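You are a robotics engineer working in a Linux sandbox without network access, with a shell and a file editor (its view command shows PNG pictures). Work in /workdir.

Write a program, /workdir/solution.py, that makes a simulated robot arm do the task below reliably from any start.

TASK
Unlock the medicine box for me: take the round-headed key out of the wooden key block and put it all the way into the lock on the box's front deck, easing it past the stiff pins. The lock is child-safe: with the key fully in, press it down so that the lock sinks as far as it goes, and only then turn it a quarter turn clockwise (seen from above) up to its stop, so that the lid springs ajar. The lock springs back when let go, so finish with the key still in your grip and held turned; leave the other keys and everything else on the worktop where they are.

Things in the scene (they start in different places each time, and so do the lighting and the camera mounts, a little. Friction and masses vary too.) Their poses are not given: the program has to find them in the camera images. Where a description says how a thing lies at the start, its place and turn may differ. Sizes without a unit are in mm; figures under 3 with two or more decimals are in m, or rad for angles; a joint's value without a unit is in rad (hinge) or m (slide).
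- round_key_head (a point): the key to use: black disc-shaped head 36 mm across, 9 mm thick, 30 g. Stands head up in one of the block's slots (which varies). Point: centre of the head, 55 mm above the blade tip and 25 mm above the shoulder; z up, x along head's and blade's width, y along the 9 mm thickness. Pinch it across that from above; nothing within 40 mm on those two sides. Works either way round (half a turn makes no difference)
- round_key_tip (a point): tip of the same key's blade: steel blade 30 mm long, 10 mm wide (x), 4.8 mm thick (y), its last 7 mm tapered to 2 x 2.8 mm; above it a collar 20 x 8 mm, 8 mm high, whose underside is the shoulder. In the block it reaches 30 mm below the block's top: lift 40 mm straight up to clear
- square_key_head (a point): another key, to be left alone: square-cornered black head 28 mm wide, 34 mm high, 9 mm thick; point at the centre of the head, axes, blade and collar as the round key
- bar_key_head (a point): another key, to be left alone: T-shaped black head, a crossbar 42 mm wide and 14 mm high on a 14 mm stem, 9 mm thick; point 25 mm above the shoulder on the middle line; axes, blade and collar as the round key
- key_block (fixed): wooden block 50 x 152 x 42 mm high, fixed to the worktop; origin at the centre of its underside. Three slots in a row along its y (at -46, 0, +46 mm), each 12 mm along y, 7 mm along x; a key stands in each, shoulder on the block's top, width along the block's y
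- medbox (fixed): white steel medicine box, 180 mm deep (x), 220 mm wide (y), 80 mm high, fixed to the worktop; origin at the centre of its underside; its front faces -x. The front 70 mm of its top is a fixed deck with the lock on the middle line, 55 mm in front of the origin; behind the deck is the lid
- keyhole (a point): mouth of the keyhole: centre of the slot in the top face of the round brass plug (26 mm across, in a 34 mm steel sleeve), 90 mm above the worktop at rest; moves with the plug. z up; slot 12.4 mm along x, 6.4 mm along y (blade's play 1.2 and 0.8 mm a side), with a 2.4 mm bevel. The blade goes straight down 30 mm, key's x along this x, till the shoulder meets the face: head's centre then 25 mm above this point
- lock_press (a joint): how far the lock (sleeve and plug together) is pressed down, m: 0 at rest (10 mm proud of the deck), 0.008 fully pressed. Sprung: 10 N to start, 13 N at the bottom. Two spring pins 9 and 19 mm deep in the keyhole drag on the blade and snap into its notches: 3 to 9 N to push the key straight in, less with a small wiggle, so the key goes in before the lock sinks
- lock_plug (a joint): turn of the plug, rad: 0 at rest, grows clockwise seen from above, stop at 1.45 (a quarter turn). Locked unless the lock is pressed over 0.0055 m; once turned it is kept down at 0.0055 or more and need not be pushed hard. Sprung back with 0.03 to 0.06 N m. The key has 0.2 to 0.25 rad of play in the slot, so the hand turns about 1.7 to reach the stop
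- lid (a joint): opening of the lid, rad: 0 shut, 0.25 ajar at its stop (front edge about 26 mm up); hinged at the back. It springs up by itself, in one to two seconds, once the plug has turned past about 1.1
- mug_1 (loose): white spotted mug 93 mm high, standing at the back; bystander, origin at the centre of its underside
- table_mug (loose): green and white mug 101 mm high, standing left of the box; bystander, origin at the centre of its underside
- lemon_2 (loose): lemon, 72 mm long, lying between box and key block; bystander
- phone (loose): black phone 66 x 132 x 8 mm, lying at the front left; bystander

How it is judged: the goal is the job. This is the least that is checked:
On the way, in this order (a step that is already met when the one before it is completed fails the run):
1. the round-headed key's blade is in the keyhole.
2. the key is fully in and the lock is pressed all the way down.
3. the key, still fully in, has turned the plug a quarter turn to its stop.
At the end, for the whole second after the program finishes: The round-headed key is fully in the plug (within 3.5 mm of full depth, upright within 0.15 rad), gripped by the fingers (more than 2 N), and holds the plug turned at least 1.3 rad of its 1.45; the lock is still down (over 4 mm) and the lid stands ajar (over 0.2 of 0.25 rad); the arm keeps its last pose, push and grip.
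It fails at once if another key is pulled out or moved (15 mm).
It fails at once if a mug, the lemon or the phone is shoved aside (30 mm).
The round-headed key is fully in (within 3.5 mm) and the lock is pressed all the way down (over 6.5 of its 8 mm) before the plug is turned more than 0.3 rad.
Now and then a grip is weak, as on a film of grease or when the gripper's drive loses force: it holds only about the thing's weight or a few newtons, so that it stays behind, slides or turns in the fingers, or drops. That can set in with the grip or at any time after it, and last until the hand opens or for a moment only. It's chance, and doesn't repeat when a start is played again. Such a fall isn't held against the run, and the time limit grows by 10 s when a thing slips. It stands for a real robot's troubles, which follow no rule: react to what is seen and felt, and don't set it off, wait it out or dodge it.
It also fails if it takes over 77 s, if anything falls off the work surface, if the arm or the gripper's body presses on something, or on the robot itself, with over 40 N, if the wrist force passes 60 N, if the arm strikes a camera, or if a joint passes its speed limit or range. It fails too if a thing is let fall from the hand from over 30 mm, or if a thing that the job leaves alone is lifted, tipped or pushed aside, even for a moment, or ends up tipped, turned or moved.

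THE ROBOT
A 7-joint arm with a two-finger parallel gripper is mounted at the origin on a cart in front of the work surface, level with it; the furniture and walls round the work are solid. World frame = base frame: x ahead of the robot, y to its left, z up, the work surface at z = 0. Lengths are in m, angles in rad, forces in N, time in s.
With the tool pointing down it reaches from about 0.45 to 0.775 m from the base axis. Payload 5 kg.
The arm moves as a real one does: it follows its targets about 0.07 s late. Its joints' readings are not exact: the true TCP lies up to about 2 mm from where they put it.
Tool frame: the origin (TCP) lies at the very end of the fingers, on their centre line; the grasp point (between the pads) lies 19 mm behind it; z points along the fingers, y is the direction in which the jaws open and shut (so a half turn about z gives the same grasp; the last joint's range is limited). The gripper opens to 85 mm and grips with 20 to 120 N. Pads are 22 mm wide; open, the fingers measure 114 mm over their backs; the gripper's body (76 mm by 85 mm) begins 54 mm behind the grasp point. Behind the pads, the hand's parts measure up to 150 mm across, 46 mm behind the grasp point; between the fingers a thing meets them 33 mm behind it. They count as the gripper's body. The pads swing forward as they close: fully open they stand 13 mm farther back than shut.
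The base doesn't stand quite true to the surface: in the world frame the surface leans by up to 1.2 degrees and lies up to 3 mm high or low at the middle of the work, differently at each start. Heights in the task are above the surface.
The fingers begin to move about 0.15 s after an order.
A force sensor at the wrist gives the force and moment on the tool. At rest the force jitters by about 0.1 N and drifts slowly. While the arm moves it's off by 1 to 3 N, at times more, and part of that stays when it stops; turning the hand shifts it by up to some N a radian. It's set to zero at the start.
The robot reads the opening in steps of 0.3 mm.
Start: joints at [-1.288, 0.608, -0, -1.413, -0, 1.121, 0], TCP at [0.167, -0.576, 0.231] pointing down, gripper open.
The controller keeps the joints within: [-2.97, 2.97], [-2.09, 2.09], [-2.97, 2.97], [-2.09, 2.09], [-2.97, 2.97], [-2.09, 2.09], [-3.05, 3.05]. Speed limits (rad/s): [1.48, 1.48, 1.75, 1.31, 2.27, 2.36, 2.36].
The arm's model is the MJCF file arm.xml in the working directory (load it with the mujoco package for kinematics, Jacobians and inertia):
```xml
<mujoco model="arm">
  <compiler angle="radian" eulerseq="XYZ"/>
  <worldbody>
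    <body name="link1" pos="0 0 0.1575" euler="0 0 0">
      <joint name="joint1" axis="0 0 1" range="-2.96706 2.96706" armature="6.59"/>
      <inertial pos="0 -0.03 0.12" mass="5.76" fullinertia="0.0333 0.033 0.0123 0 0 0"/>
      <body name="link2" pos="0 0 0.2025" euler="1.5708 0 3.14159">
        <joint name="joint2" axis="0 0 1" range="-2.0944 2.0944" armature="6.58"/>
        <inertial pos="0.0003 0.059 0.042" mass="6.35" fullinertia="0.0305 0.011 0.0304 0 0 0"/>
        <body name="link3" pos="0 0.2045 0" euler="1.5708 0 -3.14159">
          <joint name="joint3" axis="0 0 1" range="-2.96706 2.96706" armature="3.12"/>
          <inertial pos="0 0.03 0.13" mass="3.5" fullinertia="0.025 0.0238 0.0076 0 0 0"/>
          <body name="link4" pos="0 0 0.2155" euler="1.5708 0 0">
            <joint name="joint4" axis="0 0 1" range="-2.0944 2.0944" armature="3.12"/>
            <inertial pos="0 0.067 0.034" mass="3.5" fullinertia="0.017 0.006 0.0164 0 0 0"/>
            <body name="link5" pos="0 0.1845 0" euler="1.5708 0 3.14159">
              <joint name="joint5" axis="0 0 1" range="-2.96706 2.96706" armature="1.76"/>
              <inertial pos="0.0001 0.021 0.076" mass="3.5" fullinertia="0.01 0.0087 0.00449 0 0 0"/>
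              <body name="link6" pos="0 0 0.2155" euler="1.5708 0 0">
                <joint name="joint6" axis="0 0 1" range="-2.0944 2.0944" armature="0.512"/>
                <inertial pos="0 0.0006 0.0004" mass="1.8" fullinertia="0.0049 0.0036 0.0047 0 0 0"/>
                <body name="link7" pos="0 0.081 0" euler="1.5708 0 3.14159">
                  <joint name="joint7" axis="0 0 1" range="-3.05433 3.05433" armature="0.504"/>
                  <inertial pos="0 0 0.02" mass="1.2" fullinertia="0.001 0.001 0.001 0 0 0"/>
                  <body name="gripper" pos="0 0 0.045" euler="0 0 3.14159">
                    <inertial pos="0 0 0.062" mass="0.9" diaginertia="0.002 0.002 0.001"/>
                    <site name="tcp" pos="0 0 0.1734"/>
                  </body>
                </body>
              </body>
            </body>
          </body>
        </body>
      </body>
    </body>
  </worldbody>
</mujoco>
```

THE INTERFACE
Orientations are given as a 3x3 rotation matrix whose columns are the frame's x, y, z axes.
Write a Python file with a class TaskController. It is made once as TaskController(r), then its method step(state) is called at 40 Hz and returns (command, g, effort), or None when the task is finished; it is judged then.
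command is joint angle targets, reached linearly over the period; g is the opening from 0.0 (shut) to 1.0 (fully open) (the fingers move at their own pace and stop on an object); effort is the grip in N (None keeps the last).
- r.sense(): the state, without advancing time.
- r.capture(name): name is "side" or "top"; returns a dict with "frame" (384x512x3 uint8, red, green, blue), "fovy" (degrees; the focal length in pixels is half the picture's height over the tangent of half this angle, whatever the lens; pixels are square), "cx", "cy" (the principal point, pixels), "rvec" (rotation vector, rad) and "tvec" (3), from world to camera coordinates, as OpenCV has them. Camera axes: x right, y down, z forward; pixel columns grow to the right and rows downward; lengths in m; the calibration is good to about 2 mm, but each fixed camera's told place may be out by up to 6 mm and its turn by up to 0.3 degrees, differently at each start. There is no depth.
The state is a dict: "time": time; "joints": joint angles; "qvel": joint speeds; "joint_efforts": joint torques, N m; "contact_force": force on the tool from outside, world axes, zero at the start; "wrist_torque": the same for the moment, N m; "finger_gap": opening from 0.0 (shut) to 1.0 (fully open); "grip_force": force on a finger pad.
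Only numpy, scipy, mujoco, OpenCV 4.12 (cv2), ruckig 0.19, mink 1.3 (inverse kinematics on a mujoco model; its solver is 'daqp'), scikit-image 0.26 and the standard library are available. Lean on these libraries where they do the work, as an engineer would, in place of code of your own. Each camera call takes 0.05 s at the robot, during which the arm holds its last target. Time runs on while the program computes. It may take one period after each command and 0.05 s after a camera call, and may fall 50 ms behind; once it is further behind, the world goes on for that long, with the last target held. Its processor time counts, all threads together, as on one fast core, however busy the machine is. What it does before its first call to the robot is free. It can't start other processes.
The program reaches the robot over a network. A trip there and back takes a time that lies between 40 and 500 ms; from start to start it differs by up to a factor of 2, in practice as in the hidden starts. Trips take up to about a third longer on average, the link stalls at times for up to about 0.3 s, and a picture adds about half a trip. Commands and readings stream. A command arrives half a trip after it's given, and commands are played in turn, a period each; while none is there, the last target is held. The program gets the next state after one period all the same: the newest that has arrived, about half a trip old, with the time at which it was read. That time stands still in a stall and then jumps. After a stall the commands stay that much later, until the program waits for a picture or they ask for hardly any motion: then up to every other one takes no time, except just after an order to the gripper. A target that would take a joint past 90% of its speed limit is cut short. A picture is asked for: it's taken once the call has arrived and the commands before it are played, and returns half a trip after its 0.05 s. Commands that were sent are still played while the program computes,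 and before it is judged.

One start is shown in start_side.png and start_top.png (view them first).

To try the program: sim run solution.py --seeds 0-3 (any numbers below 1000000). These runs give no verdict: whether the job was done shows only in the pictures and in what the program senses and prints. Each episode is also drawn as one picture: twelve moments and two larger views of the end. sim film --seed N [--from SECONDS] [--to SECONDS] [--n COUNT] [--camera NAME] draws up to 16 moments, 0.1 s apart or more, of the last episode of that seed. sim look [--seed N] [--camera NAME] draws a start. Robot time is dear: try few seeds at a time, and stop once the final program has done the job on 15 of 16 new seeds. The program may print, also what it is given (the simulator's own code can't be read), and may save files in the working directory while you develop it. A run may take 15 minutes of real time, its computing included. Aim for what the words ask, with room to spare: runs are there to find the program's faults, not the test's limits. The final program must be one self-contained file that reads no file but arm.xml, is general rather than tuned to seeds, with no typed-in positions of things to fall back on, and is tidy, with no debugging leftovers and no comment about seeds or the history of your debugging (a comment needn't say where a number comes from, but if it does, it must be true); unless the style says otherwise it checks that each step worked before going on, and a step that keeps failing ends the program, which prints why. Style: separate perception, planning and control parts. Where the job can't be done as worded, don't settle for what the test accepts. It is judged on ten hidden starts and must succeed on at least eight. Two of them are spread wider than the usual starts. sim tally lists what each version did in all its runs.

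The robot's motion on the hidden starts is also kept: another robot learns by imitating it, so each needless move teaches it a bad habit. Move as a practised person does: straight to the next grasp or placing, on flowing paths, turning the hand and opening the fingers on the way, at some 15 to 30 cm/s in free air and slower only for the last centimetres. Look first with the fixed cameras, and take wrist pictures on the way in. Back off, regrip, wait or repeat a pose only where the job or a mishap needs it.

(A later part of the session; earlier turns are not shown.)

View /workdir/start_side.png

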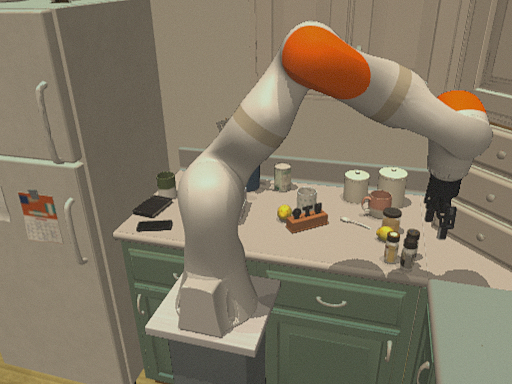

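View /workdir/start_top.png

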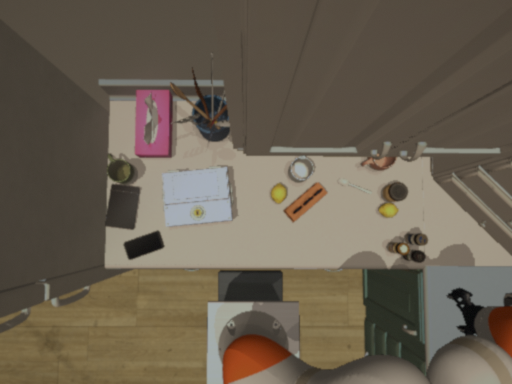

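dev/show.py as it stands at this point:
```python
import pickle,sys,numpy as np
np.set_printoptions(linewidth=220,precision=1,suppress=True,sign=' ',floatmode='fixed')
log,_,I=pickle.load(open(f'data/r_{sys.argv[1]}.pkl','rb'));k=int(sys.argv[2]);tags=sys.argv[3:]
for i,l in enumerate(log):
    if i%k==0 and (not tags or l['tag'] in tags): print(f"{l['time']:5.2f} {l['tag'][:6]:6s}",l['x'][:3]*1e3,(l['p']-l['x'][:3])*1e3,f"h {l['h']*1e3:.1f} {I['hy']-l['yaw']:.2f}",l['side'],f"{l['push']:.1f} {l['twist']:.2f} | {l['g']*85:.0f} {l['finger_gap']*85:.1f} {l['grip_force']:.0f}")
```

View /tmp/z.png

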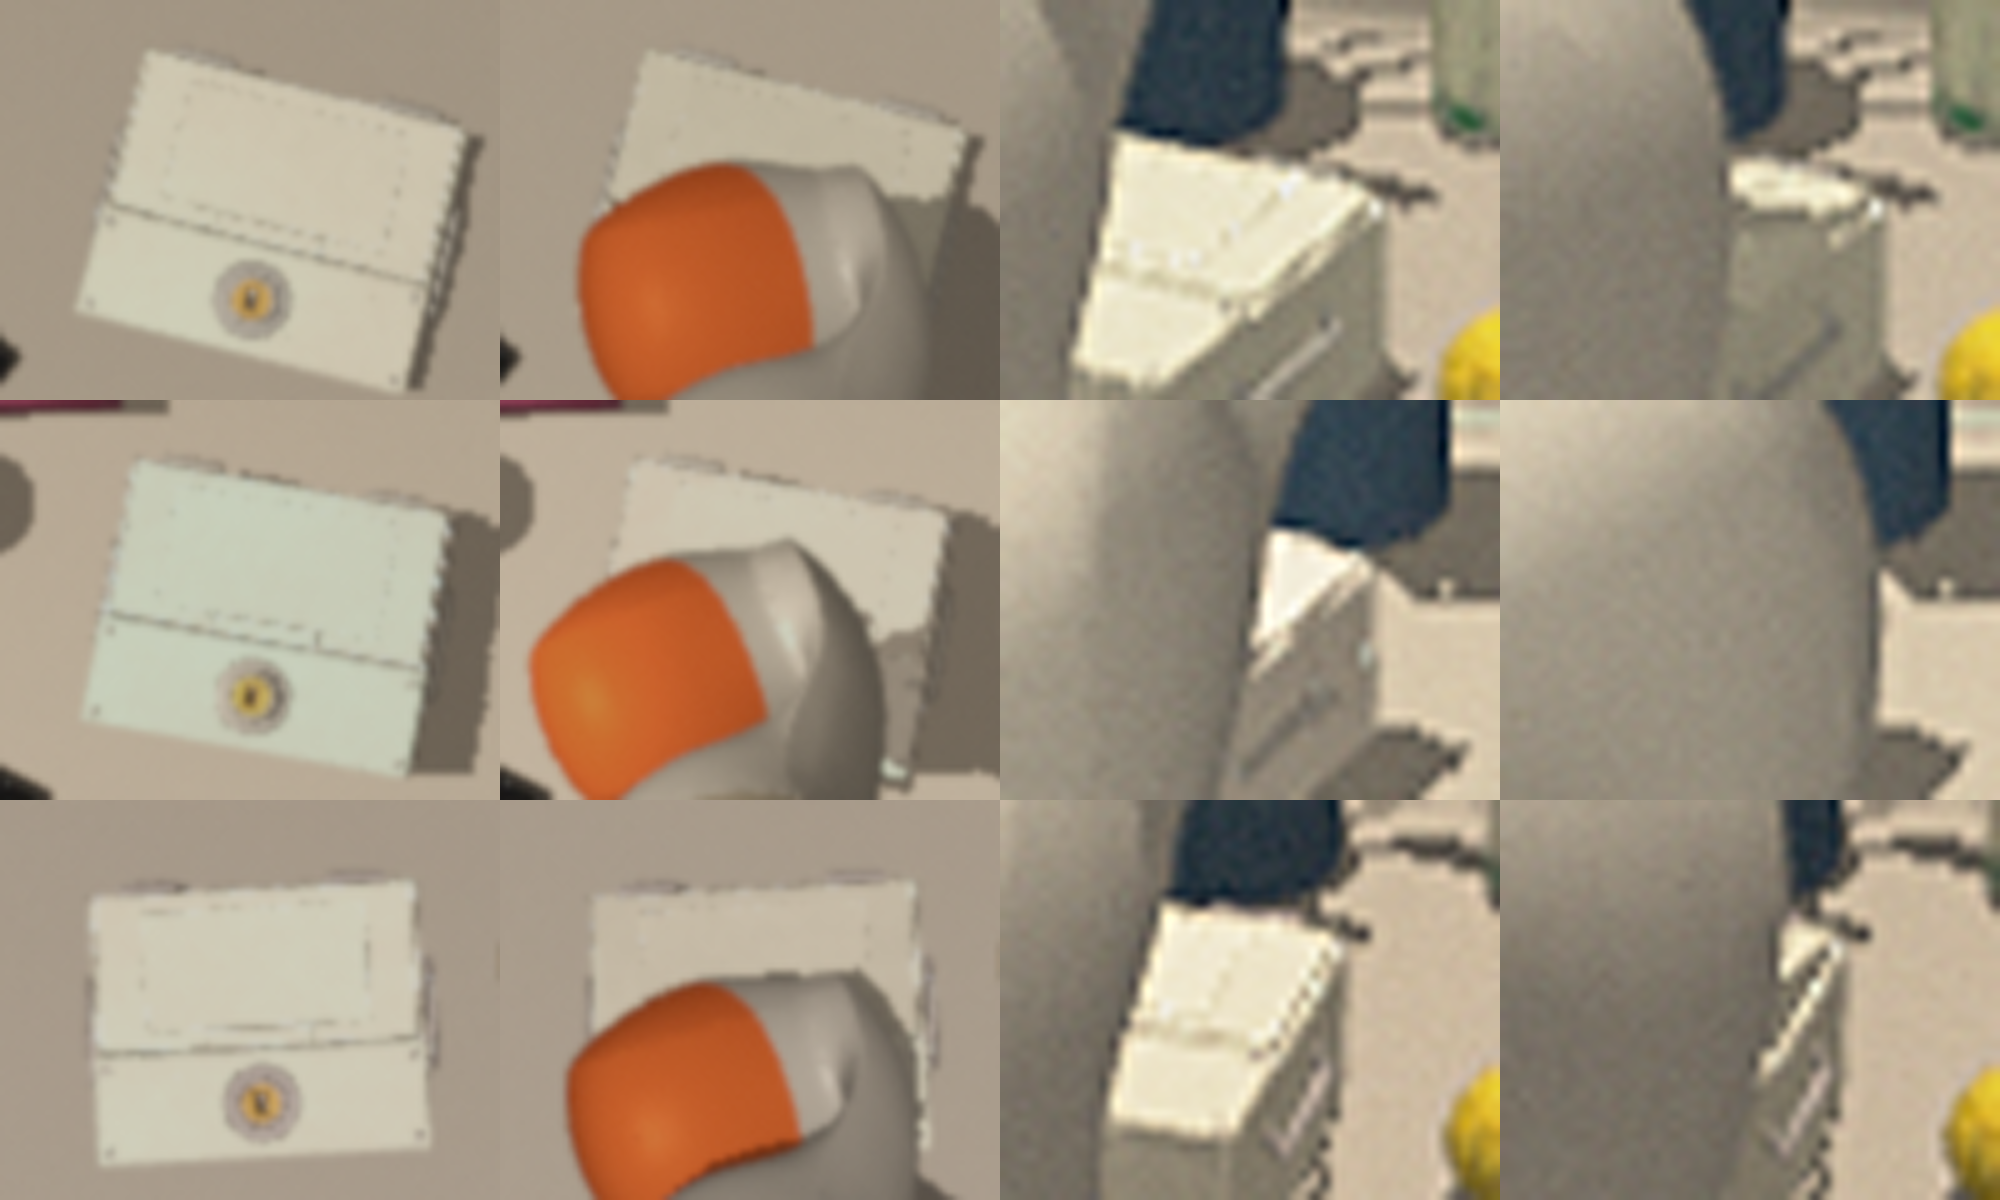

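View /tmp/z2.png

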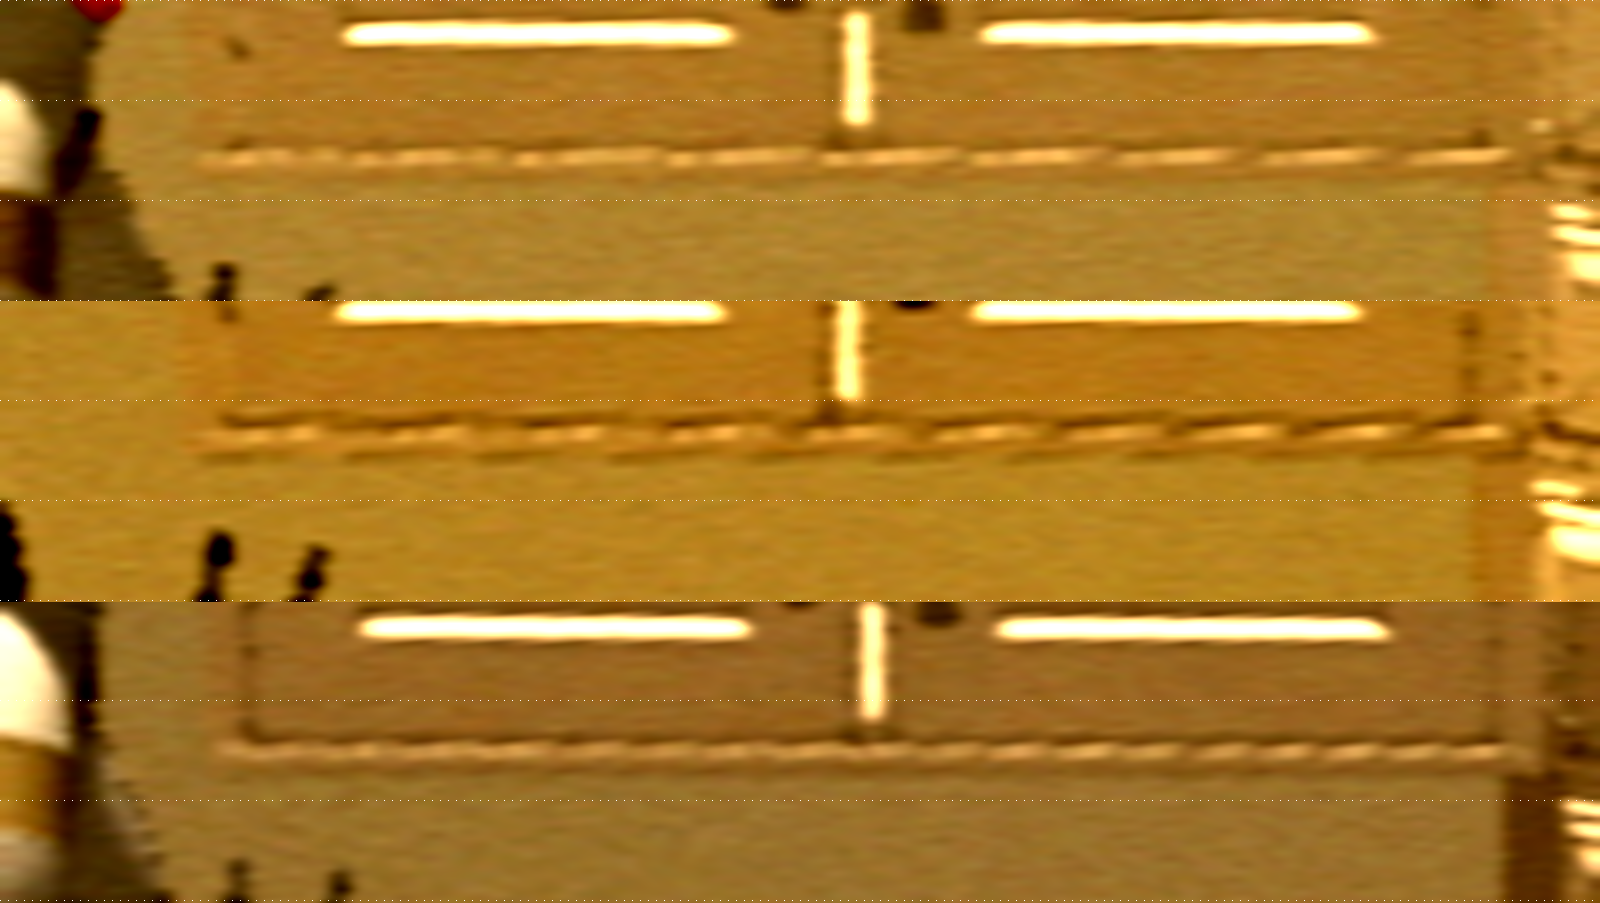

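```bash
cd /workdir; python dev/show.py 367716 3 carry press_home
```

```text
 4.00 carry  [ 465.9 -203.1   58.4] [-0.2  0.0  0.0] h -30.9 1.90 [ 1.6 -0.5] 0.5 -0.01 | 0 7.7 58
 4.08 carry  [ 465.8 -203.1   60.1] [-0.0  0.0 -1.8] h -31.0 1.90 [ 0.2 -0.1] 0.3 -0.00 | 0 7.7 58
 4.15 carry  [ 465.7 -203.1   65.6] [ 0.1  0.0 -7.2] h -31.0 1.90 [-0.1  0.1] 0.8 -0.00 | 0 7.7 58
 4.21 carry  [ 465.6 -203.1   75.5] [  0.3   0.0 -17.0] h -30.9 1.90 [ 0.2  0.0] -0.4 0.00 | 0 7.7 58
 4.30 carry  [ 465.3 -203.1   88.9] [  0.4   0.0 -28.2] h -28.6 1.90 [ 0.6 -0.1] -1.4 0.00 | 0 7.7 58
 4.38 carry  [ 465.0 -203.1  103.8] [  1.0  -0.1 -37.1] h -22.6 1.90 [ 5.2 -1.4] -2.4 -0.02 | 0 7.7 58
 4.45 carry  [ 464.9 -202.2  118.8] [  0.9  -0.9 -41.9] h -12.4 1.90 [ 2.5 -0.7] -1.3 -0.02 | 0 8.8 8
 4.53 carry  [ 465.3 -198.5  133.7] [  0.1  -4.6 -43.2] h 1.1 1.90 [-0.0 -0.0] -0.5 -0.01 | 0 7.4 65
 4.60 carry  [ 466.4 -190.6  147.1] [ -1.3 -12.3 -41.9] h 15.9 1.90 [-0.1 -0.0] -0.1 -0.00 | 0 7.4 65
 4.67 carry  [ 467.9 -178.6  157.0] [ -2.9 -23.2 -36.7] h 30.9 1.89 [-0.0 -0.2] -0.1 -0.01 | 0 7.4 65
 4.75 carry  [ 469.6 -162.5  162.4] [ -4.2 -35.3 -27.4] h 45.7 1.87 [-0.0 -0.3] 0.1 -0.00 | 0 7.4 65
 4.82 carry  [ 471.1 -142.6  164.0] [ -4.7 -48.1 -17.3] h 57.4 1.83 [ 0.0 -0.2] 0.5 -0.01 | 0 7.4 65
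 4.90 carry  [ 471.8 -120.9  164.1] [ -3.7 -56.2  -6.6] h 68.1 1.76 [ 0.1  0.1] 0.9 0.00 | 0 7.4 65
 4.97 carry  [471.5 -99.1 164.0] [ -1.5 -61.5  -1.5] h 73.1 1.67 [ 0.1  0.1] 0.7 0.00 | 0 7.4 65
 5.05 carry  [470.3 -77.6 164.0] [  1.1 -63.0   0.1] h 74.6 1.56 [ 0.1  0.2] -0.9 -0.00 | 0 7.4 65
 5.12 carry  [468.0 -56.3 163.9] [  3.9 -62.5   0.3] h 74.7 1.45 [ 0.0  0.4] -1.0 0.01 | 0 7.4 65
 5.20 carry  [464.8 -35.5 163.8] [  6.7 -61.6   0.2] h 74.6 1.33 [ 0.1  0.2] -0.7 0.01 | 0 7.4 65
 5.28 carry  [460.7 -15.0 163.8] [  9.4 -60.5   0.2] h 74.5 1.21 [ 0.0  0.1] -0.9 0.01 | 0 7.4 65
 5.34 carry  [ 455.7    5.1  163.7] [ 12.4 -61.7   0.2] h 74.5 1.11 [ 0.0  0.0] 0.4 0.00 | 0 7.4 65
 5.42 carry  [ 449.8   24.7  163.6] [ 14.7 -58.1   0.2] h 74.5 0.98 [-0.0  0.1] 0.3 -0.02 | 0 7.4 65
 5.50 carry  [ 443.1   43.8  163.6] [ 17.2 -56.8   0.2] h 74.5 0.86 [ 0.0  0.1] -0.7 0.00 | 0 7.4 65
 5.58 carry  [ 435.6   62.4  163.5] [ 19.6 -55.3   0.2] h 74.5 0.74 [ 0.0  0.0] 0.3 -0.00 | 0 7.4 65
 5.65 carry  [ 427.6   79.8  163.4] [ 21.6 -53.2   0.2] h 74.5 0.62 [-0.0 -0.0] 0.8 -0.01 | 0 7.4 65
 5.72 carry  [ 420.0   94.5  163.4] [ 23.2 -51.0   0.2] h 74.6 0.52 [ 0.0  0.0] 1.1 0.00 | 0 7.4 65
 5.80 carry  [ 413.7  105.8  163.3] [ 21.1 -41.7   0.2] h 74.7 0.39 [-0.1  0.1] -0.8 0.00 | 0 7.4 65
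 5.88 carry  [ 409.1  113.7  162.7] [ 17.8 -32.4   0.7] h 74.7 0.27 [-0.2  0.2] -0.3 0.00 | 0 7.4 65
 5.95 carry  [ 406.2  118.4  160.1] [ 13.3 -22.8   3.3] h 74.8 0.18 [-0.2  0.2] 0.0 0.00 | 0 7.4 65
 6.02 carry  [ 405.1  120.3  155.7] [  8.8 -14.7   7.6] h 74.8 0.11 [-0.0  0.1] -0.3 -0.01 | 0 7.4 65
 6.10 carry  [ 405.0  120.6  151.2] [ 3.8 -6.3 11.2] h 74.0 0.05 [-0.0 -0.0] 0.9 0.01 | 0 7.4 65
 6.17 carry  [ 405.1  120.6  148.0] [ 1.1 -1.9 11.6] h 71.3 0.02 [ 0.0  0.0] 0.5 0.01 | 0 7.4 65
 6.25 carry  [ 405.1  120.6  146.3] [ 0.1 -0.2  9.0] h 67.0 0.00 [ 0.1 -0.2] -0.2 0.02 | 0 7.4 65
 6.32 press_ [ 405.1  120.6  144.8] [-0.1  0.1  6.6] h 63.1 0.00 [ 0.1 -0.3] -1.1 -0.00 | 0 7.4 65
 6.40 press_ [ 405.2  120.6  143.3] [-0.2 -0.0  4.6] h 59.6 -0.00 [ 0.1 -0.2] -1.1 -0.00 | 0 7.4 65
 6.47 press_ [ 405.2  120.6  141.8] [-0.1  0.0  4.5] h 58.0 -0.00 [ 0.1  0.0] 0.2 -0.01 | 0 7.4 65
 6.55 press_ [ 405.2  120.6  140.3] [-0.1  0.0  4.3] h 56.3 -0.00 [ 0.0  0.0] 0.2 0.00 | 0 7.4 65
 6.62 press_ [ 405.2  120.6  138.8] [-0.1 -0.0  4.3] h 54.8 0.00 [-0.0  0.0] 0.4 -0.01 | 0 7.4 65
 6.70 press_ [ 405.3  120.6  137.3] [-0.1 -0.0  4.3] h 53.3 0.00 [-0.0  0.0] 0.1 -0.00 | 0 7.4 65
 6.78 press_ [ 405.3  120.6  135.8] [-0.1  0.0  4.3] h 51.8 -0.00 [-0.0 -0.0] 0.0 -0.00 | 0 7.4 65
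 6.85 press_ [ 405.3  120.6  134.3] [-0.1 -0.0  4.3] h 50.3 0.00 [ 0.0 -0.0] -0.3 -0.01 | 0 7.4 65
 6.92 press_ [ 405.4  120.6  132.8] [-0.1 -0.0  4.3] h 48.8 0.00 [ 0.0 -0.0] -0.0 0.00 | 0 7.4 65
 7.00 press_ [ 405.4  120.6  131.3] [-0.1 -0.0  4.4] h 47.4 -0.00 [-0.0 -0.0] -0.0 -0.01 | 0 7.4 65
 7.07 press_ [ 405.4  120.6  129.8] [-0.1 -0.0  4.5] h 46.0 -0.00 [ 0.4 -0.1] 0.5 -0.02 | 0 7.4 65
 7.15 press_ [ 405.6  120.6  128.3] [ 0.0  0.1  4.4] h 44.4 0.00 [ 3.3  0.1] 2.1 -0.00 | 0 7.4 65
 7.22 press_ [ 406.0  120.6  127.0] [-0.1  0.1  4.4] h 43.0 0.00 [ 6.0  0.1] 4.7 -0.01 | 0 7.4 65
 7.29 press_ [ 406.5  120.6  125.9] [-0.2  0.1  4.2] h 41.8 0.00 [ 7.4  0.6] -0.3 0.01 | 0 7.4 65
 7.32 press_ [ 406.8  120.6  125.0] [-0.5  0.1  4.6] h 41.3 0.00 [ 7.8  0.7] 1.6 0.01 | 0 7.4 65
 7.44 press_ [ 407.0  120.7  123.9] [-0.3  0.1  3.4] h 38.9 0.00 [ 6.2  1.1] 0.6 -0.01 | 0 7.4 65
 7.53 press_ [ 407.2  120.7  122.6] [-0.3  0.1  4.1] h 38.4 0.00 [ 5.3  1.2] 1.7 -0.00 | 0 7.4 65
 7.60 press_ [ 407.3  120.7  121.2] [-0.2  0.1  4.7] h 37.6 -0.00 [ 3.7  1.2] 2.4 0.01 | 0 7.4 65
 7.66 press_ [ 407.4  120.7  119.7] [-0.2  0.0  5.4] h 36.8 -0.00 [ 3.1  1.3] 1.8 -0.00 | 0 7.4 65
 7.74 press_ [ 407.5  120.8  118.2] [-0.1  0.0  5.7] h 35.5 -0.00 [ 2.1  1.2] 1.4 0.01 | 0 7.4 65
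 7.83 press_ [ 407.6  120.8  116.7] [-0.1 -0.0  5.7] h 34.1 0.00 [ 2.1  1.2] 0.7 0.00 | 0 7.4 65
 7.90 press_ [ 407.7  120.8  115.2] [-0.1 -0.0  5.8] h 32.6 -0.00 [ 1.9  1.1] 1.3 0.00 | 0 7.4 65
 7.97 press_ [ 407.7  120.9  113.7] [-0.1 -0.0  5.8] h 31.1 -0.00 [ 1.7  1.0] 0.8 -0.00 | 0 7.4 65
 8.03 press_ [ 407.8  120.9  112.2] [-0.1 -0.0  6.1] h 29.9 0.00 [ 1.3  0.9] 2.4 0.00 | 0 7.4 65
 8.11 press_ [ 407.8  120.9  110.7] [-0.0  0.0  6.1] h 28.5 -0.00 [ 0.9  0.8] 2.7 0.01 | 0 7.4 65
 8.20 press_ [ 407.8  120.9  109.2] [-0.0  0.0  5.8] h 26.6 -0.00 [ 0.7  0.8] 1.7 0.01 | 0 7.4 65
 8.28 press_ [ 407.9  120.9  107.7] [-0.0  0.1  5.7] h 25.1 -0.00 [ 0.7  0.7] 1.4 0.01 | 0 7.4 65
 8.35 press_ [ 407.9  120.9  106.2] [-0.0  0.0  5.7] h 23.6 -0.00 [ 0.8  0.9] 0.5 0.01 | 0 7.4 65
 8.43 press_ [ 407.9  120.9  104.7] [-0.0  0.0  5.7] h 22.1 0.00 [ 0.7  0.9] 1.2 0.00 | 0 7.4 65
 8.50 press_ [ 408.0  120.9  103.3] [ 0.0  0.1  5.7] h 20.6 -0.00 [-0.4  0.3] 9.6 0.01 | 0 7.4 66
 8.57 press_ [ 408.0  120.9  102.8] [ 0.1  0.1  4.7] h 19.2 -0.00 [-0.6  0.2] 9.9 -0.01 | 0 7.4 66
 8.65 press_ [ 408.0  120.9  102.7] [ 0.1  0.1  3.4] h 17.7 -0.00 [-0.7  0.2] 10.7 -0.00 | 0 7.4 66
 8.72 press_ [ 408.0  120.9  102.6] [ 0.2  0.1  2.1] h 16.4 -0.00 [-0.6  0.3] 10.9 0.00 | 0 7.4 66
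 8.80 press_ [ 408.0  120.9  102.5] [ 0.2  0.1  0.9] h 15.1 0.00 [-0.5  0.3] 11.2 0.01 | 0 7.4 66
 8.88 press_ [ 408.0  120.9  102.4] [ 0.2  0.1  0.6] h 14.6 -0.00 [-0.6  0.3] 11.5 0.01 | 0 7.4 66
 8.95 press_ [ 408.0  120.9  102.2] [ 0.2  0.1  0.6] h 14.5 -0.00 [-0.6  0.2] 11.8 0.01 | 0 7.4 66
 9.03 press_ [ 408.0  120.9  102.1] [ 0.2  0.1  0.6] h 14.3 0.00 [-0.8  0.3] 11.7 0.00 | 0 7.4 66
 9.10 press_ [ 408.0  120.9  101.9] [ 0.2  0.1  0.6] h 14.2 -0.00 [-0.8  0.2] 11.8 0.00 | 0 7.4 66
 9.18 press_ [ 408.0  120.9  101.8] [ 0.2  0.1  0.6] h 14.1 0.00 [-0.8  0.3] 11.9 -0.01 | 0 7.4 66
 9.25 press_ [ 408.0  120.9  101.6] [ 0.2  0.1  0.6] h 13.9 0.00 [-0.7  0.3] 11.9 -0.01 | 0 7.4 66
 9.31 press_ [ 408.0  120.9  101.5] [ 0.2  0.1  0.6] h 13.8 0.00 [-0.8  0.3] 11.9 0.00 | 0 7.4 66
 9.39 press_ [ 408.0  120.9  101.3] [ 0.2  0.1  0.6] h 13.6 -0.00 [-0.8  0.3] 11.9 0.00 | 0 7.4 66
 9.47 press_ [ 408.0  120.9  101.2] [ 0.2  0.1  0.6] h 13.5 -0.00 [-0.8  0.3] 12.1 -0.01 | 0 7.4 66
 9.55 press_ [ 408.0  120.9  101.0] [ 0.2  0.1  0.6] h 13.3 -0.00 [-0.8  0.3] 12.2 0.00 | 0 7.4 66
 9.62 press_ [ 408.0  120.9  100.9] [ 0.2  0.1  0.7] h 13.2 -0.00 [-0.8  0.3] 13.2 0.02 | 0 7.4 66
```

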